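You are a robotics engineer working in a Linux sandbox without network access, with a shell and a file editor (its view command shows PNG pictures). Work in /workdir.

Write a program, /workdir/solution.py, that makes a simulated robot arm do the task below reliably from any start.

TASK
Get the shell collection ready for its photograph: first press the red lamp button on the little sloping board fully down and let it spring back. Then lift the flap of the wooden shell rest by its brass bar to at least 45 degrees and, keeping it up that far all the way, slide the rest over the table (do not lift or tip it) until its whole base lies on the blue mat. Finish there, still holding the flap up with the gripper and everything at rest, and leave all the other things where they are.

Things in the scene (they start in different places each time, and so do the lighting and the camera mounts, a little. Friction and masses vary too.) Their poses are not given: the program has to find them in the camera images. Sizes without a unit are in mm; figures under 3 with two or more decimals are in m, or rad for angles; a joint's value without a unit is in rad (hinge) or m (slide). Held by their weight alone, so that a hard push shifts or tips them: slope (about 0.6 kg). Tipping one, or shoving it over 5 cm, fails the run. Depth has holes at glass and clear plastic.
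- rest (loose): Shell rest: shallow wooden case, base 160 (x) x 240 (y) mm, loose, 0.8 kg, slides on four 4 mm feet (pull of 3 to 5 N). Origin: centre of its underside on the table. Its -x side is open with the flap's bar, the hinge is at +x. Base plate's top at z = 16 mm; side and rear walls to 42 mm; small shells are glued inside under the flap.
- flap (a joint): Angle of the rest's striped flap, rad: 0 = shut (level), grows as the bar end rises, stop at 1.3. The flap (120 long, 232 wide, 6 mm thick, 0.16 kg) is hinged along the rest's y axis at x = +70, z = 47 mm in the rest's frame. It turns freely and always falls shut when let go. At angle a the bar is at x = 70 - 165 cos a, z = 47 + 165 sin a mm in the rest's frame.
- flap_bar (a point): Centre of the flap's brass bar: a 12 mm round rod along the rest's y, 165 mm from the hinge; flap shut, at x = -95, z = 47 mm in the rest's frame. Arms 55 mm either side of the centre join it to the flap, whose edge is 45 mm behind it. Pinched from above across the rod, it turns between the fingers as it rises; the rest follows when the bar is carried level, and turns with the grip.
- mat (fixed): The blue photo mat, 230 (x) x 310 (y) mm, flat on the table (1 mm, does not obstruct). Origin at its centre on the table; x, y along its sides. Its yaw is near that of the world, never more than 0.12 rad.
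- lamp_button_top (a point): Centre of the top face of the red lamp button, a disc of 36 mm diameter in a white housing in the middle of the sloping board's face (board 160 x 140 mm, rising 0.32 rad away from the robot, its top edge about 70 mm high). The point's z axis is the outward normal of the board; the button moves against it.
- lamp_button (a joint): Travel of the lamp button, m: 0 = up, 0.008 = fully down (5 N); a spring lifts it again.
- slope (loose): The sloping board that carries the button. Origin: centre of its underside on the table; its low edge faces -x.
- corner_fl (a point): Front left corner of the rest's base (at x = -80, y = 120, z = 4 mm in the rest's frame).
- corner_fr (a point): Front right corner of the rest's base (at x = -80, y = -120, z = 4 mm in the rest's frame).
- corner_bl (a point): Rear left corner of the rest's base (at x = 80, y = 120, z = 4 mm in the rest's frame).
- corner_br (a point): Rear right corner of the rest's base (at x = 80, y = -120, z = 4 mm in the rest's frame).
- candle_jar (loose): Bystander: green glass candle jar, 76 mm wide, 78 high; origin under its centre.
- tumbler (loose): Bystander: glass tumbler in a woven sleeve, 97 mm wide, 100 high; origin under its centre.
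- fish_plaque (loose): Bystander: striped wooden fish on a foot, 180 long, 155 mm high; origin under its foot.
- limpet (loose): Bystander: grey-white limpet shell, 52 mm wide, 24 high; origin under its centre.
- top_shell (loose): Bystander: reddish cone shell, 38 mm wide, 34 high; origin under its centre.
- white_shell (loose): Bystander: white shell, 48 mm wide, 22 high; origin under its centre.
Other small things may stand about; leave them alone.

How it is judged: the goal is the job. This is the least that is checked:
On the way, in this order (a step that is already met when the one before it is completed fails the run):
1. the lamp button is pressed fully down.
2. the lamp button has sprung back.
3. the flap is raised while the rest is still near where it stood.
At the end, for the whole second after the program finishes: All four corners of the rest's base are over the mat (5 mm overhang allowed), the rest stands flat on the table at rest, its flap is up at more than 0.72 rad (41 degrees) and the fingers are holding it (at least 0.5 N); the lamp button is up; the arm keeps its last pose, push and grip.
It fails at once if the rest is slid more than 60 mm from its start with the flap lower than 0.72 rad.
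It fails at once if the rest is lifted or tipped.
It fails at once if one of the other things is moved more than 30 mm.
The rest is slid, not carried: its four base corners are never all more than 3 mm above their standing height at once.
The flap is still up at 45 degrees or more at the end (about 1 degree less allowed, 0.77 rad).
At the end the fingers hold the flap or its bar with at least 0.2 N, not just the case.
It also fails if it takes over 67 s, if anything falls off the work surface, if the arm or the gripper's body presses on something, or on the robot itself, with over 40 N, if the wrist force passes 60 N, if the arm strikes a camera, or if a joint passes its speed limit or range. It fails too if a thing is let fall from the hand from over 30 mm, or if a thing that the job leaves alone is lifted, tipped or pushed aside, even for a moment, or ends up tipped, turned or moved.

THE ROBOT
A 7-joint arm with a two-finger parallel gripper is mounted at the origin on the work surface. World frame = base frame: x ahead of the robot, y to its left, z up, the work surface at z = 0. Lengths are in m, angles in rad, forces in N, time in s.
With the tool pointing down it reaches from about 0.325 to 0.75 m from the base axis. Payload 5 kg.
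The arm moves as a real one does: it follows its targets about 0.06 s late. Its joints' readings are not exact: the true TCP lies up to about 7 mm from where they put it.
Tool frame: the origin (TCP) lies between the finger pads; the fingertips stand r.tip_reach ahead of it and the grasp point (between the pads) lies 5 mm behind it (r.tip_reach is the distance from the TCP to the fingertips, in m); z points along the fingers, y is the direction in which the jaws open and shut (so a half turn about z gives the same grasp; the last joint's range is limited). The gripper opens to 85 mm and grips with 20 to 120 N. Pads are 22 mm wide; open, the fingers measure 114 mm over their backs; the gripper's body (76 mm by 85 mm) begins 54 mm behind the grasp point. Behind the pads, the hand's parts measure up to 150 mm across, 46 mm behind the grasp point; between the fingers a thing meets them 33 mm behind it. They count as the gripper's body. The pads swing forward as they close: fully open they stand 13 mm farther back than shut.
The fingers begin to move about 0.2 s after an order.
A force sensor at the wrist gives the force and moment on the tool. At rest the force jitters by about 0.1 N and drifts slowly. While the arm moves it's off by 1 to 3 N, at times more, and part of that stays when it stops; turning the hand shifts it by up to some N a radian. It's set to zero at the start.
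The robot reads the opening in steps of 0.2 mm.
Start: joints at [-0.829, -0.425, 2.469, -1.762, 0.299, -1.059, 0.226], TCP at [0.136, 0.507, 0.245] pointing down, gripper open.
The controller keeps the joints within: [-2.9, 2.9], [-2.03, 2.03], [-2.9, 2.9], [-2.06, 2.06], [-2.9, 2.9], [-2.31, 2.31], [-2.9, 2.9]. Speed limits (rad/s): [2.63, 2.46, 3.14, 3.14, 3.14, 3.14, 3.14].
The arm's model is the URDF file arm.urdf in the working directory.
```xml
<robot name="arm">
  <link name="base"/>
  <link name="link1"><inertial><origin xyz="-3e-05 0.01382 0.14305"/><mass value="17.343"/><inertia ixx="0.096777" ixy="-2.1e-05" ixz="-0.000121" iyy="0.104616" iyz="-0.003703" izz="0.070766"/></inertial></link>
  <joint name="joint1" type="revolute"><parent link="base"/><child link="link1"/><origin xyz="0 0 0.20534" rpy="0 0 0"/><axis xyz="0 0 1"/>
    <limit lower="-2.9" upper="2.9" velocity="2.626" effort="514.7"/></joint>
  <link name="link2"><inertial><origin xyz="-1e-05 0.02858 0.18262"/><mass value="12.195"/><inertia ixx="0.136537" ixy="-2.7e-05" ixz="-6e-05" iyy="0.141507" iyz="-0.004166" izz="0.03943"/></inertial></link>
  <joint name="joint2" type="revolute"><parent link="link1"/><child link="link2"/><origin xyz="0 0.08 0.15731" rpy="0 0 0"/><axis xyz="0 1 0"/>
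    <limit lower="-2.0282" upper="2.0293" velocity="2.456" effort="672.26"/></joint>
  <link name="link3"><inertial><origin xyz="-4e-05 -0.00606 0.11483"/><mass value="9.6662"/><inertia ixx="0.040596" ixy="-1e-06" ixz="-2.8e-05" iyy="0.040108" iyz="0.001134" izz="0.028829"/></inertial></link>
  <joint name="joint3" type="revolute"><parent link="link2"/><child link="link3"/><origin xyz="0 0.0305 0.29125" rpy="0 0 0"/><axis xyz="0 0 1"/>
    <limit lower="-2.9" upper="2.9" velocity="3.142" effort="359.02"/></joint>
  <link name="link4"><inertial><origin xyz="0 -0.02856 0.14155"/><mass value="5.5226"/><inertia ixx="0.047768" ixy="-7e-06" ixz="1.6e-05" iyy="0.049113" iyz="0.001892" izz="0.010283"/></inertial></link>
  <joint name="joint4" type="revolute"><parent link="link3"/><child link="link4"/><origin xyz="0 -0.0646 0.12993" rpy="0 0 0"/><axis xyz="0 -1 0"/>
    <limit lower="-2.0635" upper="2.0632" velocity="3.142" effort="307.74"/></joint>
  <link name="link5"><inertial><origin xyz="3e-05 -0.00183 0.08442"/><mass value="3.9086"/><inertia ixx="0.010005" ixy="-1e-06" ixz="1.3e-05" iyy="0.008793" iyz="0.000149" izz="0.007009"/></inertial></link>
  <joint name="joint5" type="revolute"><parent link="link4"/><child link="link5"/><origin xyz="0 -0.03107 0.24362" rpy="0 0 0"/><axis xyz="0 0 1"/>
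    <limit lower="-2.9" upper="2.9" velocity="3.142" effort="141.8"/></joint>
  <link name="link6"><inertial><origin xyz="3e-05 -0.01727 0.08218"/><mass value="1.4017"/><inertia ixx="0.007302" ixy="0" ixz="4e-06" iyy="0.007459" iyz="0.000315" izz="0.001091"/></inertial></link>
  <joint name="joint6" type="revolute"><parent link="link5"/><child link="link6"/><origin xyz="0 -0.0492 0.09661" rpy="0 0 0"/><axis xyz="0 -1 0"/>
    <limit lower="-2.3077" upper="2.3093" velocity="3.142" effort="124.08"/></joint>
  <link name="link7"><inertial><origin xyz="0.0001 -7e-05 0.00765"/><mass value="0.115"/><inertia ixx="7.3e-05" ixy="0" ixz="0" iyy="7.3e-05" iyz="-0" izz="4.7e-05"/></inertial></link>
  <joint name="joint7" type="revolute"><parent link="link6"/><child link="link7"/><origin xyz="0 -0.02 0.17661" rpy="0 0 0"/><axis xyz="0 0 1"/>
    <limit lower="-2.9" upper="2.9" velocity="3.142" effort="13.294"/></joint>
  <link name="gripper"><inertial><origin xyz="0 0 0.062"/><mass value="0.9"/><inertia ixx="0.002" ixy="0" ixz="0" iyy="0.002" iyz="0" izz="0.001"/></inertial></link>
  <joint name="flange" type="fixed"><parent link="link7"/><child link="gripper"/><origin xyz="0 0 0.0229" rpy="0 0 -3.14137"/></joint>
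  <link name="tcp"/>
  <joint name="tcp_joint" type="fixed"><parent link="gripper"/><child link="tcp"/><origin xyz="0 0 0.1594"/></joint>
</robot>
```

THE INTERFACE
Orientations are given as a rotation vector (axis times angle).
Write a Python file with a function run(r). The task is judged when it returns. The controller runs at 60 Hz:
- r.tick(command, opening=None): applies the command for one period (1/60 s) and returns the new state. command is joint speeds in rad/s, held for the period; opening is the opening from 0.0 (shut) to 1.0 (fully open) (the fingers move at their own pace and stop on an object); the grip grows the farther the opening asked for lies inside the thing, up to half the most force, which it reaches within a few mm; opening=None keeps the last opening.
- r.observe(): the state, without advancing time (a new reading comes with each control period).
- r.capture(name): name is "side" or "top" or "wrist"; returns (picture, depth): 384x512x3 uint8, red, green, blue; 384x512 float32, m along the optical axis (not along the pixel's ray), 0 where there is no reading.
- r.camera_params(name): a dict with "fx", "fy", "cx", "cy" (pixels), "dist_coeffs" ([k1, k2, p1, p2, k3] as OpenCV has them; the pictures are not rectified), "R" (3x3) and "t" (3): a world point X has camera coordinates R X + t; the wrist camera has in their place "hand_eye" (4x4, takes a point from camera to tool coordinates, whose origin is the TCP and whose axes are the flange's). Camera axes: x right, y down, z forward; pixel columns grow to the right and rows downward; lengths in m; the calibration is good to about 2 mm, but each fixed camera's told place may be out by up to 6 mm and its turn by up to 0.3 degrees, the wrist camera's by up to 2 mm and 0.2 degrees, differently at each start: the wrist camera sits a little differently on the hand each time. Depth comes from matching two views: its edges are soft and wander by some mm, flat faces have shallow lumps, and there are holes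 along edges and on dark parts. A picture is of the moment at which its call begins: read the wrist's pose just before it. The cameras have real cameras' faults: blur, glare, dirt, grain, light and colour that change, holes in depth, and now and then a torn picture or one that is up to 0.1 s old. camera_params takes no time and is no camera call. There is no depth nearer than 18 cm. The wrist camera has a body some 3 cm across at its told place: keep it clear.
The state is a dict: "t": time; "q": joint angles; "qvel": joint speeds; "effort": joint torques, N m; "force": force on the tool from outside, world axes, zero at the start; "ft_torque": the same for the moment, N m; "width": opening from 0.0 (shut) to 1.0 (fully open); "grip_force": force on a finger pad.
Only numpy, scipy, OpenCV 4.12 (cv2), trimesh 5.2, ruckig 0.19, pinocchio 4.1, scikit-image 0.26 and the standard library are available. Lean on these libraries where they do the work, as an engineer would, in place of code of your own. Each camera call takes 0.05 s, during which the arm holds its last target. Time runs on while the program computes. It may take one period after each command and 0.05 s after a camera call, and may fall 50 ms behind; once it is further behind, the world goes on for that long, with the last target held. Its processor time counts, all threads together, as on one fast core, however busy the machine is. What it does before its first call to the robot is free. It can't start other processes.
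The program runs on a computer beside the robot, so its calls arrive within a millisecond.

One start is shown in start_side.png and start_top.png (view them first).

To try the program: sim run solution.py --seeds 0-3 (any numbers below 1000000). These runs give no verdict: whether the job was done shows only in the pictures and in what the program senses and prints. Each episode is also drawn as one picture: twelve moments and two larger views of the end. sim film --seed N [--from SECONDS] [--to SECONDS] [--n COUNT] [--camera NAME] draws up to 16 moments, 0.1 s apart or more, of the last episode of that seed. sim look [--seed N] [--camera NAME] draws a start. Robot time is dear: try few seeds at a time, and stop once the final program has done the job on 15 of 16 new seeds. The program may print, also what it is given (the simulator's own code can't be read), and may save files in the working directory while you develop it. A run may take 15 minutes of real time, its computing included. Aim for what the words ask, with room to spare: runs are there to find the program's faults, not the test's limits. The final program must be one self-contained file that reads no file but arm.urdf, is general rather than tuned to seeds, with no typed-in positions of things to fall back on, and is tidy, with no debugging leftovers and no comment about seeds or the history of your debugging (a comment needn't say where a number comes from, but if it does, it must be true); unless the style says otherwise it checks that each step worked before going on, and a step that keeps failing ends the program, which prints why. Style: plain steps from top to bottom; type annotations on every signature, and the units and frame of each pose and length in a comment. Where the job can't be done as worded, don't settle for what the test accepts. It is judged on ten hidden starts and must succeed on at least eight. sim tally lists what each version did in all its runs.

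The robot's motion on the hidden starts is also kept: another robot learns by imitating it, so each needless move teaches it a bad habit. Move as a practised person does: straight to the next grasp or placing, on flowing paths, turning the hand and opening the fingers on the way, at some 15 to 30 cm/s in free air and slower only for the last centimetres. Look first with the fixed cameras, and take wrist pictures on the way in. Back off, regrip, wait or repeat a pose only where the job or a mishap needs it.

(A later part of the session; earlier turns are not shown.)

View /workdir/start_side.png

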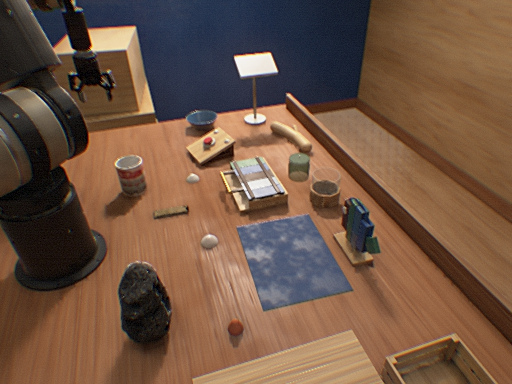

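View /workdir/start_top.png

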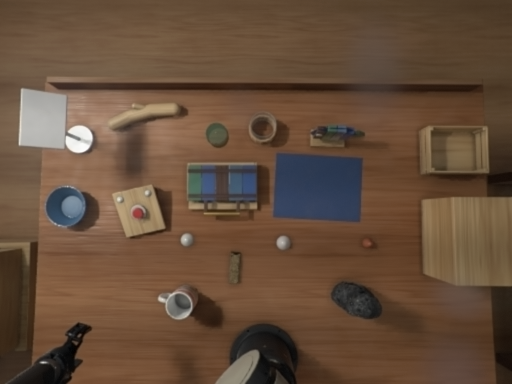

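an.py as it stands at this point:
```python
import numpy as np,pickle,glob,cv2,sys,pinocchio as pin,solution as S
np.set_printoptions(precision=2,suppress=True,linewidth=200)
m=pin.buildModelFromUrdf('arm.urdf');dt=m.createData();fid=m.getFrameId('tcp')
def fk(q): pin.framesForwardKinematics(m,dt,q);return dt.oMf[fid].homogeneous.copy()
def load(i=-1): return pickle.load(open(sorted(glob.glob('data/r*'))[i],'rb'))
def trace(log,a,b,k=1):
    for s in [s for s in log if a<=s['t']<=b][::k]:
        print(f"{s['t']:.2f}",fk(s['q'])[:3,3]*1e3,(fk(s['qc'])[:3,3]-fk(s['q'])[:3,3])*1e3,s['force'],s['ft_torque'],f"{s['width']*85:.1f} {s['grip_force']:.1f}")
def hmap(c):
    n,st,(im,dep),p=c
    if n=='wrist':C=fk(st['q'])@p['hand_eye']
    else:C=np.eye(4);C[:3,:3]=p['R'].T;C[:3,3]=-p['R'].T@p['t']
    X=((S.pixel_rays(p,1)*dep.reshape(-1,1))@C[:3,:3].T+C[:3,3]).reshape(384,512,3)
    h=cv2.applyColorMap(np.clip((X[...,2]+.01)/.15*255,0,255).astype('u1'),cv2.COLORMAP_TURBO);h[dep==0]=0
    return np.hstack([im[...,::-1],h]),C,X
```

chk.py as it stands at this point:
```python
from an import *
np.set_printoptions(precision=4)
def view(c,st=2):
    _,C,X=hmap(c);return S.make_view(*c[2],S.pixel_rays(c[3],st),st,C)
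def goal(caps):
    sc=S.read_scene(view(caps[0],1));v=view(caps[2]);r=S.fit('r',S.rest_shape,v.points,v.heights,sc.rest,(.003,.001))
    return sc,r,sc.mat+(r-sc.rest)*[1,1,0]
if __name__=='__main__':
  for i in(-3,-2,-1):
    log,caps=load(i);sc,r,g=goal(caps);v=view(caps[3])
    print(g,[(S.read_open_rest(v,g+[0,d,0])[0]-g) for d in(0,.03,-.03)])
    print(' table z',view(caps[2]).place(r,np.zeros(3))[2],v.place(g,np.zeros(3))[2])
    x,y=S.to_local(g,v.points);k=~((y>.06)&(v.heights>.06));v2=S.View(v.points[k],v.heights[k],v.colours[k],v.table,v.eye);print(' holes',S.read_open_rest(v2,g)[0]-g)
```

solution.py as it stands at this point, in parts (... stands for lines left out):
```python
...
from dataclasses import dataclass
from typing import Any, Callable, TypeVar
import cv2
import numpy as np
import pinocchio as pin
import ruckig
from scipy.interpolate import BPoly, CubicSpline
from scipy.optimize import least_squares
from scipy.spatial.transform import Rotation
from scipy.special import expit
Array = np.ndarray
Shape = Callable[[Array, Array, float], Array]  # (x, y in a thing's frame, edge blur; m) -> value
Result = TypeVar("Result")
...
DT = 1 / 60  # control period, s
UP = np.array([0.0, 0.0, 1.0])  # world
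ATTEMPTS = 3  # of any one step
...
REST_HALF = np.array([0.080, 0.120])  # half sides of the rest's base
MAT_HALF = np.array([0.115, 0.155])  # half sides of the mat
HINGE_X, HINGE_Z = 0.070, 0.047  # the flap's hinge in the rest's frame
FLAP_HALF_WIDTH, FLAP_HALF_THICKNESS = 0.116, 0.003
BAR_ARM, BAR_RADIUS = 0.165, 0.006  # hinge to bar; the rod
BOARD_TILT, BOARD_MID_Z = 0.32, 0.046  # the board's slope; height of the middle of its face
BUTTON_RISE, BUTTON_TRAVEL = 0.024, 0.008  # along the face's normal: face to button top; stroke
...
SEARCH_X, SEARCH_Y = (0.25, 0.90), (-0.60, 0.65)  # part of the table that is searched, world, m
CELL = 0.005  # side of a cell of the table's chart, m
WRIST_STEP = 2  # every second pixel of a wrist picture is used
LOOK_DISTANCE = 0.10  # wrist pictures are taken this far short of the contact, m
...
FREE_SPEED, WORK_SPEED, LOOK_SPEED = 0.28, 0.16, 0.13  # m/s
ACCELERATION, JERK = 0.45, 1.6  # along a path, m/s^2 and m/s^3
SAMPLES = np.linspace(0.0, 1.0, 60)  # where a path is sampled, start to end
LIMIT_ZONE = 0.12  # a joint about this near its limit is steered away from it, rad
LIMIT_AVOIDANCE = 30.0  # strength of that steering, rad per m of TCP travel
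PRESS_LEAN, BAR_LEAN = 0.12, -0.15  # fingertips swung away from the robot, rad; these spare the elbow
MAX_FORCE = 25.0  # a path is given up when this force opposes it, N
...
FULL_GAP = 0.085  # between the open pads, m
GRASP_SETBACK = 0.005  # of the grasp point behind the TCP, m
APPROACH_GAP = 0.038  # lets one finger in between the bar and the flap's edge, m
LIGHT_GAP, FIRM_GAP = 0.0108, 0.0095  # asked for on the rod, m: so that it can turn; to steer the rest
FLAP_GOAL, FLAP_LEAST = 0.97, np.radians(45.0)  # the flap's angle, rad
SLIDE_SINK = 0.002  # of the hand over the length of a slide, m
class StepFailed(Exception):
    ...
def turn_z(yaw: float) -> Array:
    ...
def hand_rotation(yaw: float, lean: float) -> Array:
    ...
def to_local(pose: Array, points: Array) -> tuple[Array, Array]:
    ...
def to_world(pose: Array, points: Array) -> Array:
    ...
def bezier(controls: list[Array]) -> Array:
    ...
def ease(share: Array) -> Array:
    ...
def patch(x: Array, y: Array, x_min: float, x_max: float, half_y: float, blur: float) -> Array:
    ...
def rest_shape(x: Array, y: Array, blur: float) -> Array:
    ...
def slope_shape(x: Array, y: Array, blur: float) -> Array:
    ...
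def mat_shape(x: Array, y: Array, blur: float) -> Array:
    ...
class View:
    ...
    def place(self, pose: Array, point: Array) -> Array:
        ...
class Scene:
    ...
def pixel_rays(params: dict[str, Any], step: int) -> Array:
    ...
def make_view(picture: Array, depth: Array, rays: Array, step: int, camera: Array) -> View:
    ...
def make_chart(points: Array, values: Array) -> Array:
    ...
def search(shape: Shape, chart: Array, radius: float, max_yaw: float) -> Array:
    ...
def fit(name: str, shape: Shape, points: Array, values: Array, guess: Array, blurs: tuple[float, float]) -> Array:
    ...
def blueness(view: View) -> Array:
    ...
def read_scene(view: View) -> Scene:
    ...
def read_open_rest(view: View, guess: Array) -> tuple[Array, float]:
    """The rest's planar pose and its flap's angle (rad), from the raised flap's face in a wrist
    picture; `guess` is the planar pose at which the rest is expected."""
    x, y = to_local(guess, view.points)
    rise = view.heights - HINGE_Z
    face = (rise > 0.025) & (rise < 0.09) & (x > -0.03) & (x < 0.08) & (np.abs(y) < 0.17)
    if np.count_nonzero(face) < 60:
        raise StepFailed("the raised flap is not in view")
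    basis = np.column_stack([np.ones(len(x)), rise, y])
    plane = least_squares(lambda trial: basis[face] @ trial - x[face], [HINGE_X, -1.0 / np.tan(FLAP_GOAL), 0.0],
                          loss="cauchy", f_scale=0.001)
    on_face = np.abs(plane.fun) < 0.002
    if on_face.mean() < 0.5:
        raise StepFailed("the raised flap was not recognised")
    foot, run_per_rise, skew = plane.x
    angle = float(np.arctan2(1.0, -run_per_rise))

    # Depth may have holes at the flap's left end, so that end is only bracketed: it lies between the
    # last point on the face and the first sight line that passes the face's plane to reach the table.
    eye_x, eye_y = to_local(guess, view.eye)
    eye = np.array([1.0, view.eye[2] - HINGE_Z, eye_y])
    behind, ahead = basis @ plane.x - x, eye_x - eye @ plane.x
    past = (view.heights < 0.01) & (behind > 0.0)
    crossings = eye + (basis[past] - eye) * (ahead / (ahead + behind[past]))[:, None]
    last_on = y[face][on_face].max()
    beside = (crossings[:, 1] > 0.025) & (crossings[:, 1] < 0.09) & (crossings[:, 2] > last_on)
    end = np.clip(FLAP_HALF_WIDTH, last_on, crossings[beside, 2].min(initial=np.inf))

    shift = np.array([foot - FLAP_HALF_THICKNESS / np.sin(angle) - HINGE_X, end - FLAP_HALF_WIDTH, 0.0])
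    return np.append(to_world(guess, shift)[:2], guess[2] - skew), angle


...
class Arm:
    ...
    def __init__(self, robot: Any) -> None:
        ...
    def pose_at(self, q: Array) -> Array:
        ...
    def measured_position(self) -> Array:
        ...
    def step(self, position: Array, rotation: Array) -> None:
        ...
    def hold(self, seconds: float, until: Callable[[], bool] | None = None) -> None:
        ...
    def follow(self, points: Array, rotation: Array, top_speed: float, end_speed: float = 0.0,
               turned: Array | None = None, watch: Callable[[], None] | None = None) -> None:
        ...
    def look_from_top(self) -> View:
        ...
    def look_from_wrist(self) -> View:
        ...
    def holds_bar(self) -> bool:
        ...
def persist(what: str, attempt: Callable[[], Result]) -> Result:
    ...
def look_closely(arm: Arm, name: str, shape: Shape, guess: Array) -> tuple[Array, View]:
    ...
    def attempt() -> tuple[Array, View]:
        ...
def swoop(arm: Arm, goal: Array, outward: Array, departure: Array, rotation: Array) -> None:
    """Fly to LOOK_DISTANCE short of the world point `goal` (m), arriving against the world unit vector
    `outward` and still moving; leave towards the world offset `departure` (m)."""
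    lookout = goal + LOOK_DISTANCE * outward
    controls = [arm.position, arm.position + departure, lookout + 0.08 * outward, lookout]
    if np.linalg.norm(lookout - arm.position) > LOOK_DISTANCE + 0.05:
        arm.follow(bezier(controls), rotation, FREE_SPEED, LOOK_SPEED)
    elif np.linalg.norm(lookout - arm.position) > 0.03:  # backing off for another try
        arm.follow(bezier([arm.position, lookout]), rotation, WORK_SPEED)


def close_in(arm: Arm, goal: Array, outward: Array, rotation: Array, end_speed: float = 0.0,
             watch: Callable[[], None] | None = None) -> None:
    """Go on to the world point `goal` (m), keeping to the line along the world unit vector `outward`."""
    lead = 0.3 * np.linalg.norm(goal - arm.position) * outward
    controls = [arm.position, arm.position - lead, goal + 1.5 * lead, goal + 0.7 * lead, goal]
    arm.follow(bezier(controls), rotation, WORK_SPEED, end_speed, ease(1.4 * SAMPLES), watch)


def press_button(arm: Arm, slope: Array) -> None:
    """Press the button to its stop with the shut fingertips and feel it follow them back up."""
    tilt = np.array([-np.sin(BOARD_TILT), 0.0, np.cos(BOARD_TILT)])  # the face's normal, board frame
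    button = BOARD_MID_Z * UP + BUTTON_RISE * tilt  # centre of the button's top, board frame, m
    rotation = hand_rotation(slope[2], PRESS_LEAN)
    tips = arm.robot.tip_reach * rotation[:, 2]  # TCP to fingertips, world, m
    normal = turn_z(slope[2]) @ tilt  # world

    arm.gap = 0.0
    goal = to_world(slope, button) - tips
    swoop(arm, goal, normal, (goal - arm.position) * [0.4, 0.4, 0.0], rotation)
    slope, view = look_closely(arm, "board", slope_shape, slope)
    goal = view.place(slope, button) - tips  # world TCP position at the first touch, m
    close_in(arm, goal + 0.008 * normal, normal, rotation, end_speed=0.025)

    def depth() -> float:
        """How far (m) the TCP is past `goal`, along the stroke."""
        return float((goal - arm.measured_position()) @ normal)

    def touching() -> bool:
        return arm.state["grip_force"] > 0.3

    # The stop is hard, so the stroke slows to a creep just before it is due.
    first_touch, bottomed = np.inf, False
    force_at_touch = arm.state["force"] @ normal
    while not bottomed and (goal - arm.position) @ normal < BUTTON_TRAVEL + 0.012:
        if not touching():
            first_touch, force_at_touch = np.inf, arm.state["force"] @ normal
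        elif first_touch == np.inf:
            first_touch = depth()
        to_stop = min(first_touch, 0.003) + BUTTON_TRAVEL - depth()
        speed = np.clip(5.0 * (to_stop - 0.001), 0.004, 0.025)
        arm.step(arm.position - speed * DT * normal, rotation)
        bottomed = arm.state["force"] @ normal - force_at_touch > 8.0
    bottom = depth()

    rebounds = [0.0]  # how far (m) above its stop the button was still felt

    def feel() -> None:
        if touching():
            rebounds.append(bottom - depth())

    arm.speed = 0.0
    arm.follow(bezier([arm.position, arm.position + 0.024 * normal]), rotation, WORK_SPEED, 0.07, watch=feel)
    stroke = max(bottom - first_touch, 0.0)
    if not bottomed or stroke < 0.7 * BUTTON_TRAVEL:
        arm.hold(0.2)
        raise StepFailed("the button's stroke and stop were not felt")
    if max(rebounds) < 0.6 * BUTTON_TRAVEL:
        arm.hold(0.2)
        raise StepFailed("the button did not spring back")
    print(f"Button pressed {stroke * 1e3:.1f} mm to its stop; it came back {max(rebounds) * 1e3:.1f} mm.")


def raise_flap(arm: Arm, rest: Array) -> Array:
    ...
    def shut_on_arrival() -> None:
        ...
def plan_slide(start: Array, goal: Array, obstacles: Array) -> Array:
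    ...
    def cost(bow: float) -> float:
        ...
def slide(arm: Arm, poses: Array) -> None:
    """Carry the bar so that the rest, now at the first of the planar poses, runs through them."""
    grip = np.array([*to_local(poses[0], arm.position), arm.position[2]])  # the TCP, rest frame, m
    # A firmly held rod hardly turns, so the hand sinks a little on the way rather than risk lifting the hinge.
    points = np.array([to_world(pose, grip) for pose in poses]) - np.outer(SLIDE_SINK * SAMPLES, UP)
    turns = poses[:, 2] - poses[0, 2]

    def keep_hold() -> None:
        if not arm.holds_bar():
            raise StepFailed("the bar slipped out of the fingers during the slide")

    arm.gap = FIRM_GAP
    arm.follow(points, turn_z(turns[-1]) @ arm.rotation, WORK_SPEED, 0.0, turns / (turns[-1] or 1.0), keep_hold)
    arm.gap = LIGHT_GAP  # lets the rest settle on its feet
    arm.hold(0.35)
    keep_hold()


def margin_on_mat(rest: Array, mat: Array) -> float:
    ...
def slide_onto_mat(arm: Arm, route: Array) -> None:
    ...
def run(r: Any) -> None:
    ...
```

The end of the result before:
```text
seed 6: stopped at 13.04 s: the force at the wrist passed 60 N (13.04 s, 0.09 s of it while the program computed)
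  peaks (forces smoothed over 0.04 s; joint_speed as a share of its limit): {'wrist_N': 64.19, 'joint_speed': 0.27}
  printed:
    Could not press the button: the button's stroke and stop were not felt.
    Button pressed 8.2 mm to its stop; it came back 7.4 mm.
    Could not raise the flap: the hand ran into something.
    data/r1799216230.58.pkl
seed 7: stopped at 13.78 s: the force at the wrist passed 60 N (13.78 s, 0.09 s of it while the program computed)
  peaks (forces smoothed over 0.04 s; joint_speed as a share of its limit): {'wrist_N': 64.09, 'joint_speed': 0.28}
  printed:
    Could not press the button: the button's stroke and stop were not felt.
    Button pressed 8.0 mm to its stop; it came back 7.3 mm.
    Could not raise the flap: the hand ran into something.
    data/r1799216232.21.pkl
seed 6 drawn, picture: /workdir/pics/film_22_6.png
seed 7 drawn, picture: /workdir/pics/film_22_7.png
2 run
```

```bash
cd /workdir; python - <<'E'
from an import *
for i in(-2,-1):
  log,caps=load(i);trace(log,log[-1]['t']-.3,99);print(max(np.linalg.norm(s['force']) for s in log if s['t']<10))
E
```

```text
12.72 [482.32 107.97 105.45] [-4.41 -0.8  -7.64] [-1.73 -0.23  0.13] [ 0.  -0.1 -0. ] 38.0 0.0
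12.74 [480.91 108.14 103.23] [-4.32 -0.88 -7.69] [-1.36 -0.06  0.04] [-0.01 -0.09 -0.01] 38.0 0.0
12.76 [479.52 108.34 101.02] [-4.22 -0.97 -7.76] [-0.74 -0.39  0.79] [-0.02 -0.11  0.  ] 38.0 0.0
12.78 [478.15 108.56  98.81] [-4.12 -1.1  -7.85] [-0.66 -0.3   0.31] [ 0.   -0.09 -0.01] 38.0 0.0
12.79 [476.81 108.79  96.6 ] [-4.   -1.24 -7.95] [-1.58 -0.09  0.49] [-0.02 -0.09 -0.02] 38.0 0.0
12.81 [475.51 109.04  94.39] [-3.86 -1.4  -8.05] [-1.27  0.06  0.22] [-0.01 -0.08 -0.01] 38.0 0.0
12.82 [474.26 109.28  92.18] [-3.72 -1.57 -8.15] [-1.23  0.64 -0.11] [ 0.02 -0.07 -0.01] 38.0 0.0
12.84 [473.05 109.53  89.96] [-3.55 -1.74 -8.23] [-1.45  0.15 -0.1 ] [-0.01 -0.08 -0.  ] 38.0 0.0
12.86 [471.87 109.78  87.73] [-3.35 -1.92 -8.28] [-1.27  0.29  0.04] [ 0.   -0.09 -0.01] 38.0 0.0
12.88 [470.76 110.01  85.5 ] [-3.14 -2.08 -8.32] [-1.75  0.47  0.29] [ 0.   -0.08  0.  ] 38.0 0.0
12.89 [469.7  110.22  83.26] [-2.92 -2.23 -8.31] [-1.18  0.33  0.31] [-0.02 -0.09 -0.01] 38.0 0.0
12.91 [468.7  110.43  81.02] [-2.7  -2.39 -8.27] [-0.81 -0.1   0.13] [-0.01 -0.07 -0.01] 38.0 0.0
12.93 [467.75 110.61  78.79] [-2.44 -2.51 -8.18] [-1.1   0.22  0.26] [ 0.   -0.08 -0.01] 38.0 0.0
12.94 [466.89 110.76  76.57] [-2.2  -2.62 -8.04] [-0.41  0.16  0.29] [-0.   -0.09 -0.01] 38.0 0.0
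12.96 [466.07 110.88  74.37] [-1.96 -2.7  -7.85] [-0.34 -0.26 -0.22] [-0.01 -0.09 -0.01] 38.0 0.0
12.97 [465.32 111.    72.19] [-1.7  -2.79 -7.61] [-0.87 -0.2  -0.01] [-0.01 -0.09 -0.  ] 38.0 0.0
12.99 [464.7  111.12  70.06] [-1.53 -2.88 -7.34] [ 1.92 -0.7  19.58] [-0.12 -0.63 -0.01] 38.0 7.8
13.01 [464.14 111.2   68.05] [-1.37 -2.93 -7.08] [-7.32  0.35 51.53] [ 0.04  1.33 -0.03] 38.0 20.9
13.03 [463.4  111.18  66.15] [-0.62 -2.92 -5.19] [-18.49   3.04  86.88] [ 0.54  4.15 -0.05] 38.0 34.9
12.569594572607377
13.47 [ 469.11 -185.43  103.61] [-5.65 -1.55 -7.72] [ 0.37 -0.02 -0.48] [-0.02 -0.11 -0.01] 38.0 0.0
13.49 [ 467.62 -185.31  101.43] [-5.58 -1.57 -7.79] [ 0.25 -0.4  -0.12] [-0.01 -0.1   0.01] 38.0 0.0
13.51 [ 466.17 -185.19   99.26] [-5.51 -1.61 -7.89] [-0.19 -0.31 -0.11] [-0.02 -0.1   0.01] 38.0 0.0
13.53 [ 464.75 -185.06   97.09] [-5.43 -1.66 -8.01] [-0.34 -0.23 -0.54] [-0.02 -0.11 -0.01] 38.0 0.0
13.54 [ 463.38 -184.91   94.91] [-5.34 -1.72 -8.12] [ 0.11 -0.47 -1.29] [-0.02 -0.11 -0.01] 38.0 0.0
13.56 [ 462.07 -184.75   92.73] [-5.26 -1.8  -8.24] [-0.09 -0.67 -0.51] [-0.01 -0.1  -0.01] 38.0 0.0
13.57 [ 460.79 -184.61   90.53] [-5.14 -1.86 -8.35] [-0.02 -0.18 -0.41] [-0.01 -0.11  0.  ] 38.0 0.0
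13.59 [ 459.58 -184.44   88.33] [-5.   -1.96 -8.44] [-0.03 -0.45 -0.97] [-0.03 -0.1   0.  ] 38.0 0.0
13.61 [ 458.43 -184.22   86.11] [-4.87 -2.11 -8.5 ] [-0.07  0.23 -0.54] [-0.02 -0.09  0.  ] 38.0 0.0
13.62 [ 457.37 -183.99   83.89] [-4.73 -2.27 -8.53] [-0.15  0.16 -0.15] [-0.01 -0.09 -0.01] 38.0 0.0
13.64 [ 456.36 -183.75   81.67] [-4.56 -2.45 -8.52] [-0.48 -0.5  -0.39] [-0.03 -0.09  0.  ] 38.0 0.0
13.66 [ 455.43 -183.51   79.44] [-4.4  -2.63 -8.47] [-0.44 -0.51 -0.67] [-0.01 -0.1  -0.01] 38.0 0.0
13.68 [ 454.57 -183.27   77.22] [-4.24 -2.82 -8.37] [-0.06 -0.65 -0.48] [-0.01 -0.1   0.  ] 38.0 0.0
13.69 [ 453.77 -183.06   75.  ] [-4.05 -2.98 -8.22] [-0.5  -0.31 -0.47] [-0.01 -0.09  0.01] 38.0 0.0
13.71 [ 453.03 -182.88   72.81] [-3.86 -3.11 -8.01] [-0.53 -0.17 -0.53] [ 0.  -0.1 -0. ] 38.0 0.0
13.72 [ 452.39 -182.75   70.66] [-3.71 -3.2  -7.76] [ 3.75 -0.39 15.43] [-0.12 -1.07 -0.01] 38.0 7.3
13.74 [ 451.99 -182.76   68.65] [-3.73 -3.15 -7.55] [ 2.64  1.08 54.58] [ 0.26 -0.11 -0.01] 38.0 24.9
13.76 [ 451.18 -182.82   66.72] [-2.93 -3.1  -5.63] [-18.5    7.12  77.87] [ 1.57  4.31 -0.04] 38.0 40.2
13.78 [ 449.78 -182.8    65.04] [-1.52 -3.11 -3.94] [-26.01   9.83  88.14] [ 1.9   5.68 -0.08] 38.0 45.9
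14.231998398183174
```

```bash
cd /workdir; sed -i "s/_seen.add(name); p=p+.*/_seen.add(name); v.table=v.table+[0,0,.035*(name=='rest')]/" inj.py; cat solution.py inj.py rec.py > x.py; sim run x.py --seeds 6,7
python - <<'E'
from chk import *
for i in(-2,-1):
  log,caps=load(i);print()
  for c in caps[4:-1]:
    v=view(c,1);T=fk(c[1]['q']);yaw=np.arctan2(T[1,1],T[0,1]);g=np.array([T[0,3]+.024*np.cos(yaw),T[1,3]+.024*np.sin(yaw),yaw])
    p,a=S.read_open_rest(v,g);x,y=S.to_local(p,v.points);h=v.heights
    fr=(x>-.076)&(x<-.06)&(y>.05)&(y<.11);re=(x>.073)&(x<.082)&(h>.03)
    print(round(c[1]['t'],2),'angle',round(np.degrees(a),1),'plate',np.median(h[fr]).round(4),'rear',np.array([np.median(h[re&(abs(y-k)<.025)]).round(4) for k in(.085,0,-.06)]),'yaw lag',round(p[2]-yaw,3))
E
```

```text
seed 6: ran (17.96 s, 0.09 s of it while the program computed)
  peaks (forces smoothed over 0.04 s; joint_speed as a share of its limit): {'wrist_N': 12.79, 'joint_speed': 0.27}
  printed:
    Button pressed 8.2 mm to its stop; it came back 7.5 mm.
    Could not raise the flap: the fingers missed the bar.
    Done: the base is 28 mm inside the mat's edge, the flap is held at 54 degrees.
    data/r1799216344.81.pkl
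seed 7: ran (19.21 s, 0.09 s of it while the program computed)
  peaks (forces smoothed over 0.04 s; joint_speed as a share of its limit): {'wrist_N': 13.22, 'joint_speed': 0.28}
  printed:
    Button pressed 8.2 mm to its stop; it came back 7.4 mm.
    Could not raise the flap: the fingers missed the bar.
    Done: the base is 30 mm inside the mat's edge, the flap is held at 53 degrees.
    data/r1799216349.58.pkl
seed 6 drawn, picture: /workdir/pics/film_24_6.png
seed 7 drawn, picture: /workdir/pics/film_24_7.png
2 run

13.81 angle 54.5 plate 0.0161 rear [0.042  0.0422 0.0421] yaw lag 0.005
14.36 angle 54.4 plate 0.0161 rear [0.042 0.042 0.042] yaw lag 0.004
14.91 angle 53.9 plate 0.0159 rear [0.042  0.042  0.0419] yaw lag 0.005
15.46 angle 53.4 plate 0.0159 rear [0.0422 0.042  0.0421] yaw lag 0.004
16.01 angle 52.2 plate 0.0159 rear [0.0419 0.042  0.0419] yaw lag 0.004
16.56 angle 53.6 plate 0.016 rear [0.0421 0.0422 0.0424] yaw lag -0.003

14.94 angle 54.2 plate 0.0158 rear [0.0418 0.0421 0.0419] yaw lag -0.003
15.49 angle 54.4 plate 0.0156 rear [0.0418 0.0421 0.042 ] yaw lag -0.003
16.04 angle 54.1 plate 0.0158 rear [0.0415 0.0418 0.042 ] yaw lag -0.002
16.59 angle 53.7 plate 0.0156 rear [0.0418 0.042  0.0417] yaw lag -0.002
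17.14 angle 53.1 plate 0.0159 rear [0.042  0.0421 0.042 ] yaw lag -0.001
17.81 angle 53.4 plate 0.0159 rear [0.0419 0.0419 0.0419] yaw lag -0.002
```

```bash
cd /workdir; python - <<'E'
s=open('solution.py').read()
def rep(a,b):
    global s
    assert s.count(a)==1,a
    s=s.replace(a,b)
rep("    # A firmly held rod hardly turns, so the hand sinks a little on the way rather than risk lifting the hinge.\n","    # The firm grip resists the rod's turning, so the hand sinks a little rather than risk lifting the hinge.\n")
rep("""    arm.follow(points, turn_z(turns[-1]) @ arm.rotation, WORK_SPEED, 0.0, turns / (turns[-1] or 1.0), keep_hold)
""","""    arm.follow(points, turn_z(turns[-1]) @ arm.rotation, WORK_SPEED,
               turned=turns / (turns[-1] or 1.0), watch=keep_hold)
""")
rep('''    """Press the button to its stop with the shut fingertips and feel it follow them back up."""''','''    """Press the button to its stop with the shut fingertips and feel it follow them back up.
    `slope` is the board's planar pose by the top camera."""''')
rep("""    first_touch, bottomed = np.inf, False
    force_at_touch = arm.state["force"] @ normal
""","""    first_touch, bottomed = np.inf, False  # depth (m) at which the button was met; whether at its stop
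    force_at_touch = arm.state["force"] @ normal  # the sensor's offset along the stroke, N
""")
rep("to_stop = min(first_touch, 0.003) + BUTTON_TRAVEL - depth()\n","to_stop = min(first_touch, 0.003) + BUTTON_TRAVEL - depth()  # m\n")
rep("""    def touching() -> bool:
""",'''    def touching() -> bool:
        """Whether a fingertip is bearing on something."""
''')
rep("    lookout = goal + LOOK_DISTANCE * outward\n","    lookout = goal + LOOK_DISTANCE * outward  # world, m\n")
rep("    lead = 0.3 * np.linalg.norm(goal - arm.position) * outward\n","    lead = 0.3 * np.linalg.norm(goal - arm.position) * outward  # world, m\n")
rep("    goal = to_world(slope, button) - tips\n","    goal = to_world(slope, button) - tips  # world TCP position at the first touch, m\n")
rep("    goal = view.place(slope, button) - tips  # world TCP position at the first touch, m\n","    goal = view.place(slope, button) - tips\n")
rep("    rise = view.heights - HINGE_Z\n","    rise = view.heights - HINGE_Z  # above the hinge, m\n")
rep("    foot, run_per_rise, skew = plane.x\n","    foot, run_per_rise, skew = plane.x  # the face in the frame of `guess`: x = foot + run * rise + skew * y, m\n".replace("run * rise","run_per_rise * rise").replace("the face in the frame of `guess`: ","frame of `guess`, m: ").replace("y, m\n","y\n"))
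open('solution.py','w').write(s)
E
awk 'length>120' solution.py; python -m pyflakes solution.py 2>/dev/null; sim run solution.py --seeds 100-107
```

```text
seed 100: ran (13.78 s, 0.07 s of it while the program computed)
  peaks (forces smoothed over 0.04 s; joint_speed as a share of its limit): {'wrist_N': 14.46, 'joint_speed': 0.27}
  printed:
    Button pressed 8.3 mm to its stop; it came back 7.5 mm.
    Done: the base is 28 mm inside the mat's edge, the flap is held at 54 degrees.
seed 101: ran (14.53 s, 0.08 s of it while the program computed)
  peaks (forces smoothed over 0.04 s; joint_speed as a share of its limit): {'wrist_N': 14.9, 'joint_speed': 0.29}
  printed:
    Button pressed 8.0 mm to its stop; it came back 7.3 mm.
    Done: the base is 29 mm inside the mat's edge, the flap is held at 54 degrees.
seed 102: ran (13.69 s, 0.06 s of it while the program computed)
  peaks (forces smoothed over 0.04 s; joint_speed as a share of its limit): {'wrist_N': 16.26, 'joint_speed': 0.28}
  printed:
    Button pressed 8.1 mm to its stop; it came back 7.3 mm.
    Done: the base is 28 mm inside the mat's edge, the flap is held at 53 degrees.
seed 103: ran (15.15 s, 0.07 s of it while the program computed)
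  peaks (forces smoothed over 0.04 s; joint_speed as a share of its limit): {'wrist_N': 16.13, 'joint_speed': 0.27}
  printed:
    Button pressed 8.0 mm to its stop; it came back 7.2 mm.
    Done: the base is 28 mm inside the mat's edge, the flap is held at 54 degrees.
seed 104: ran (13.75 s)
  peaks (forces smoothed over 0.04 s; joint_speed as a share of its limit): {'wrist_N': 12.59, 'joint_speed': 0.29}
  printed:
    Button pressed 8.2 mm to its stop; it came back 7.4 mm.
    Done: the base is 30 mm inside the mat's edge, the flap is held at 54 degrees.
seed 105: ran (13.93 s, 0.07 s of it while the program computed)
  peaks (forces smoothed over 0.04 s; joint_speed as a share of its limit): {'wrist_N': 17.73, 'joint_speed': 0.26}
  printed:
    Button pressed 7.9 mm to its stop; it came back 8.4 mm.
    Done: the base is 26 mm inside the mat's edge, the flap is held at 54 degrees.
seed 106: ran (14.98 s, 0.08 s of it while the program computed)
  peaks (forces smoothed over 0.04 s; joint_speed as a share of its limit): {'wrist_N': 15.0, 'joint_speed': 0.35}
  printed:
    Button pressed 8.1 mm to its stop; it came back 7.6 mm.
    Done: the base is 30 mm inside the mat's edge, the flap is held at 54 degrees.
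seed 107: ran (14.19 s, 0.06 s of it while the program computed)
  peaks (forces smoothed over 0.04 s; joint_speed as a share of its limit): {'wrist_N': 12.37, 'joint_speed': 0.27}
  printed:
    Button pressed 8.3 mm to its stop; it came back 7.3 mm.
    Done: the base is 28 mm inside the mat's edge, the flap is held at 54 degrees.
seed 100 drawn, picture: /workdir/pics/film_32_100.png
seed 101 drawn, picture: /workdir/pics/film_32_101.png
seed 102 drawn, picture: /workdir/pics/film_32_102.png
seed 103 drawn, picture: /workdir/pics/film_32_103.png
seed 104 drawn, picture: /workdir/pics/film_32_104.png
seed 105 drawn, picture: /workdir/pics/film_32_105.png
seed 106 drawn, picture: /workdir/pics/film_32_106.png
seed 107 drawn, picture: /workdir/pics/film_32_107.png
8 run
```

```bash
cd /workdir; sim run solution.py --seeds 108-115; python - <<'E'
import cv2,glob,numpy as np
ims=[cv2.imread(glob.glob(f'pics/film_*_{s}.png')[0]) for s in range(100,116)]
a=[cv2.resize(i[675:,:600],(480,360),interpolation=cv2.INTER_AREA) for i in ims]
cv2.imwrite('pics/a.png',np.vstack([np.hstack(a[i:i+4]) for i in range(0,16,4)]))
b=[cv2.resize(np.hstack([i[:225,:300][40:210,50:290],i[450:675,900:][40:210,50:290]]),None,fx=1.35,fy=1.35) for i in ims]
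b+=[b[0]*0]*2
cv2.imwrite('pics/b.png',np.vstack([np.hstack(b[i:i+3]) for i in range(0,18,3)]))
E
```

View /workdir/pics/a.png

View /workdir/pics/b.png

```text
seed 108: ran (14.1 s, 0.05 s of it while the program computed)
  peaks (forces smoothed over 0.04 s; joint_speed as a share of its limit): {'wrist_N': 13.83, 'joint_speed': 0.23}
  printed:
    Button pressed 8.1 mm to its stop; it came back 7.3 mm.
    Done: the base is 30 mm inside the mat's edge, the flap is held at 54 degrees.
seed 109: ran (15.57 s)
  peaks (forces smoothed over 0.04 s; joint_speed as a share of its limit): {'wrist_N': 11.58, 'joint_speed': 0.26}
  printed:
    Button pressed 8.4 mm to its stop; it came back 7.2 mm.
    Done: the base is 29 mm inside the mat's edge, the flap is held at 53 degrees.
seed 110: ran (14.67 s, 0.07 s of it while the program computed)
  peaks (forces smoothed over 0.04 s; joint_speed as a share of its limit): {'wrist_N': 15.45, 'joint_speed': 0.28}
  printed:
    Button pressed 8.0 mm to its stop; it came back 7.3 mm.
    Done: the base is 29 mm inside the mat's edge, the flap is held at 53 degrees.
seed 111: ran (13.87 s, 0.05 s of it while the program computed)
  peaks (forces smoothed over 0.04 s; joint_speed as a share of its limit): {'wrist_N': 13.41, 'joint_speed': 0.26}
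  printed:
    Button pressed 8.1 mm to its stop; it came back 7.4 mm.
    Done: the base is 27 mm inside the mat's edge, the flap is held at 53 degrees.
seed 112: ran (13.89 s, 0.07 s of it while the program computed)
  peaks (forces smoothed over 0.04 s; joint_speed as a share of its limit): {'wrist_N': 15.04, 'joint_speed': 0.33}
  printed:
    Button pressed 7.9 mm to its stop; it came back 8.5 mm.
    Done: the base is 28 mm inside the mat's edge, the flap is held at 54 degrees.
seed 113: ran (13.58 s, 0.08 s of it while the program computed)
  peaks (forces smoothed over 0.04 s; joint_speed as a share of its limit): {'wrist_N': 14.86, 'joint_speed': 0.23}
  printed:
    Button pressed 8.2 mm to its stop; it came back 8.4 mm.
    Done: the base is 27 mm inside the mat's edge, the flap is held at 53 degrees.
seed 114: ran (14.61 s, 0.07 s of it while the program computed)
  peaks (forces smoothed over 0.04 s; joint_speed as a share of its limit): {'wrist_N': 14.73, 'joint_speed': 0.3}
  printed:
    Button pressed 8.4 mm to its stop; it came back 7.5 mm.
    Done: the base is 29 mm inside the mat's edge, the flap is held at 54 degrees.
seed 115: ran (15.22 s, 0.09 s of it while the program computed)
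  peaks (forces smoothed over 0.04 s; joint_speed as a share of its limit): {'wrist_N': 18.95, 'joint_speed': 0.29}
  printed:
    Button pressed 7.9 mm to its stop; it came back 8.3 mm.
    Done: the base is 28 mm inside the mat's edge, the flap is held at 53 degrees.
seed 108 drawn, picture: /workdir/pics/film_40_108.png
seed 109 drawn, picture: /workdir/pics/film_40_109.png
seed 110 drawn, picture: /workdir/pics/film_40_110.png
seed 111 drawn, picture: /workdir/pics/film_40_111.png
seed 112 drawn, picture: /workdir/pics/film_40_112.png
seed 113 drawn, picture: /workdir/pics/film_40_113.png
seed 114 drawn, picture: /workdir/pics/film_40_114.png
seed 115 drawn, picture: /workdir/pics/film_40_115.png
8 run
```

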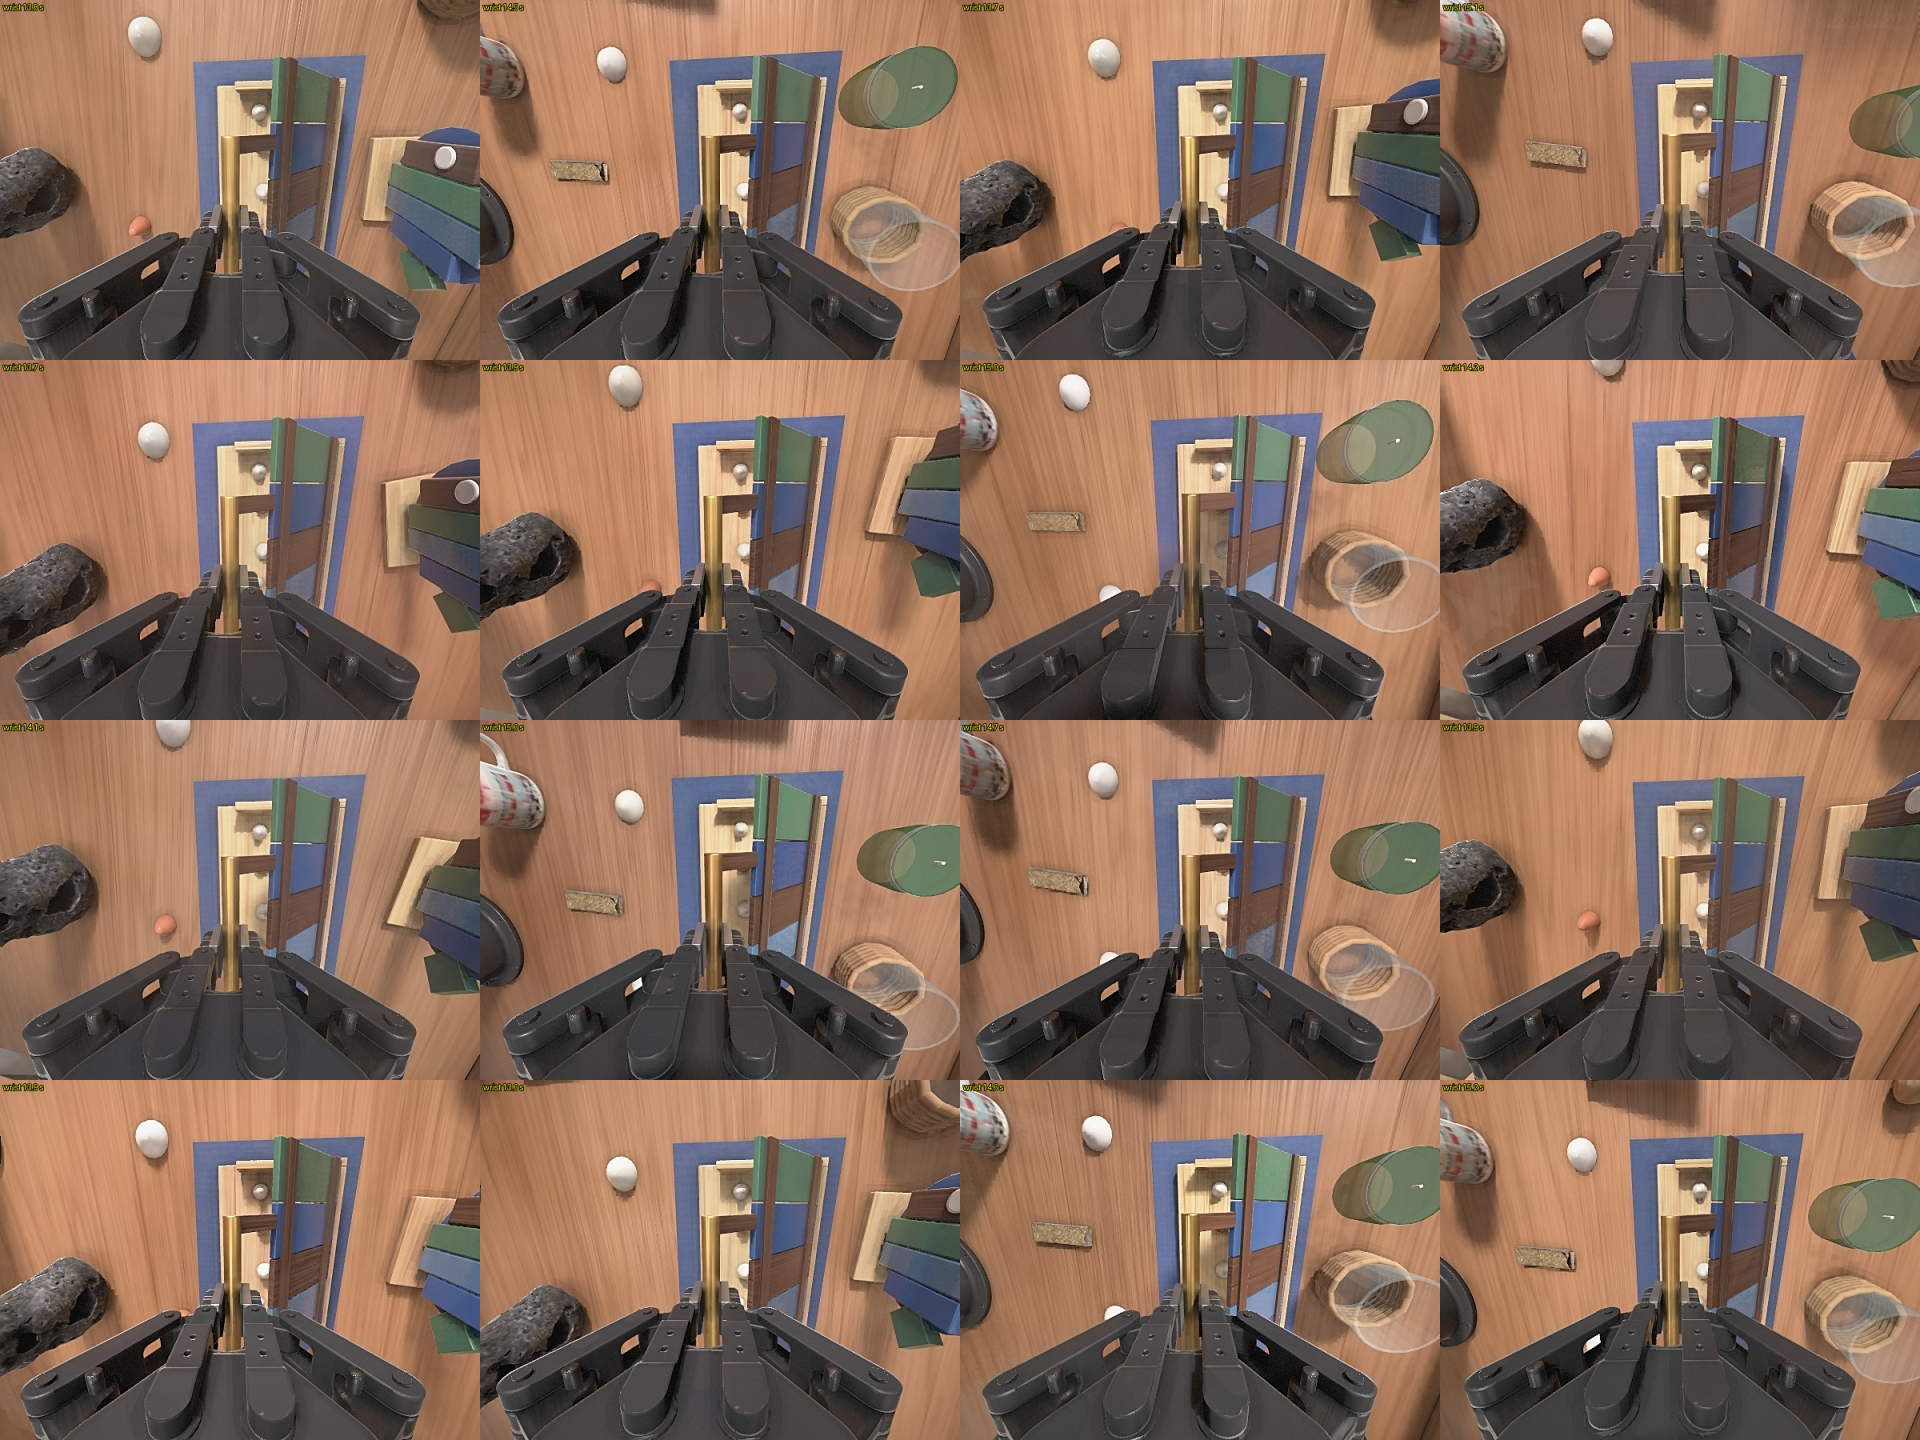

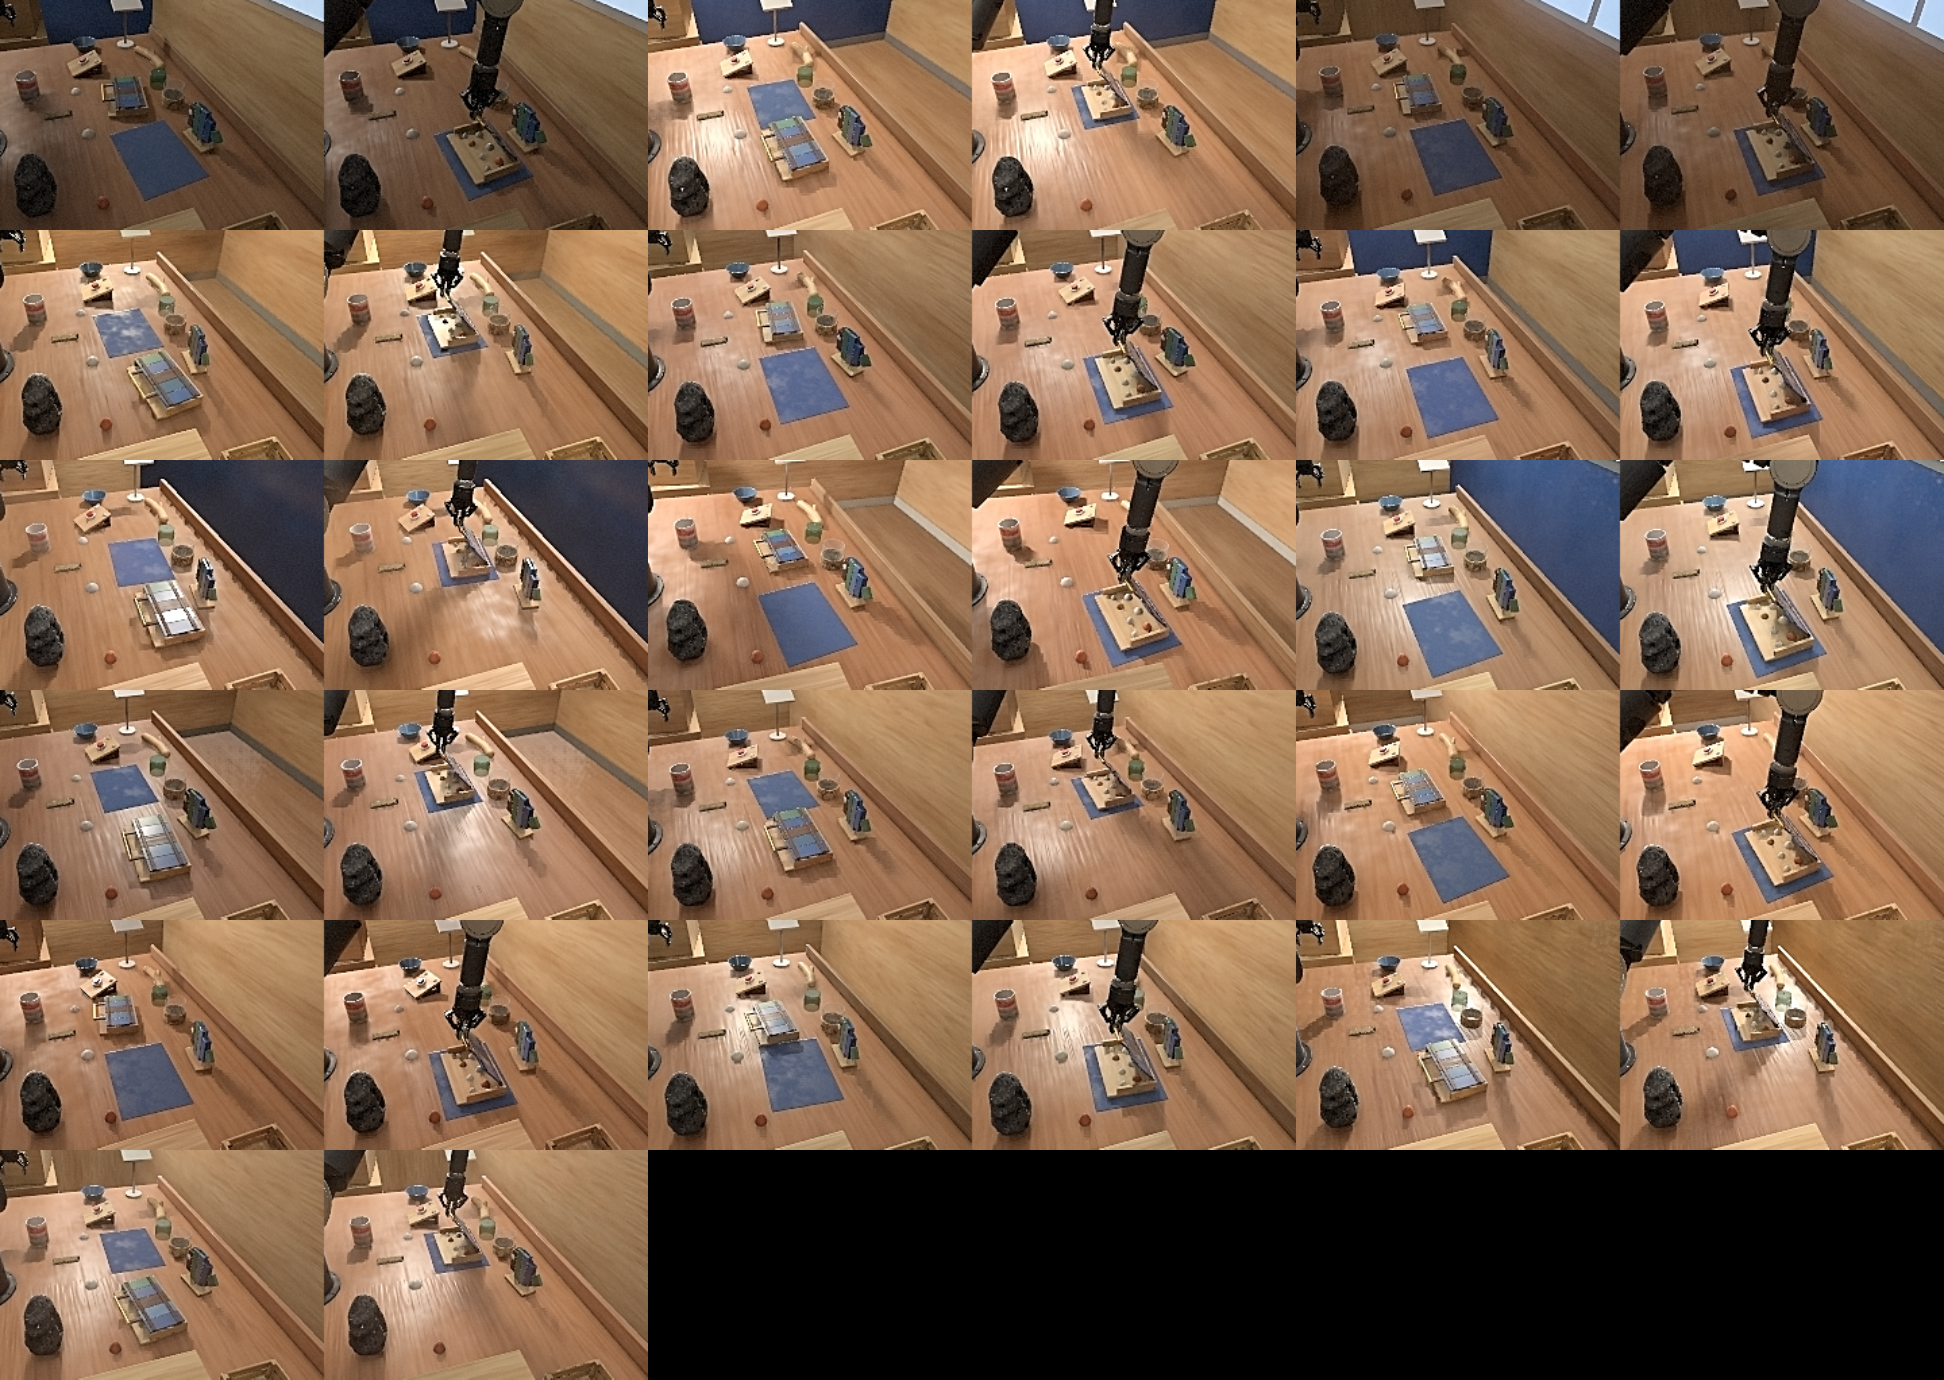

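```bash
cd /workdir; sim tally; rm -rf data __pycache__ poses.pkl an.py chk.py pl.py inj.py rec.py x.py exp1.py grab.py viz.py v2.py t1.py t2.py t3.py t3b.py t4.py; ls; grep -niE "seed|debug|pickle" solution.py; wc -l solution.py
```

```text
version 1, grab.py: 12 runs, on seeds 0-11; peak wrist force 0 N, highest fall 0 mm, largest shift of a thing to be left alone 0 mm
version 2, x.py: 1 runs, on seeds 0; peak wrist force 38 N, highest fall 0 mm, largest shift of a thing to be left alone 0 mm
version 3, x.py: 3 runs, on seeds 0-2; peak wrist force 14 N, highest fall 0 mm, largest shift of a thing to be left alone 0 mm
version 4, x.py: 4 runs, on seeds 1,3-5; peak wrist force 16 N, highest fall 0 mm, largest shift of a thing to be left alone 0 mm
version 5, x.py: 2 runs, on seeds 6-7; peak wrist force 64 N, highest fall 0 mm, largest shift of a thing to be left alone 0 mm
version 6, x.py: 2 runs, on seeds 6-7; peak wrist force 13 N, highest fall 0 mm, largest shift of a thing to be left alone 0 mm
version 7, solution.py as it stands: 16 runs, on seeds 100-115; peak wrist force 19 N, highest fall 0 mm, largest shift of a thing to be left alone 0 mm
arm.urdf
pics
solution.py
start_side.png
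start_top.png
582 solution.py
```

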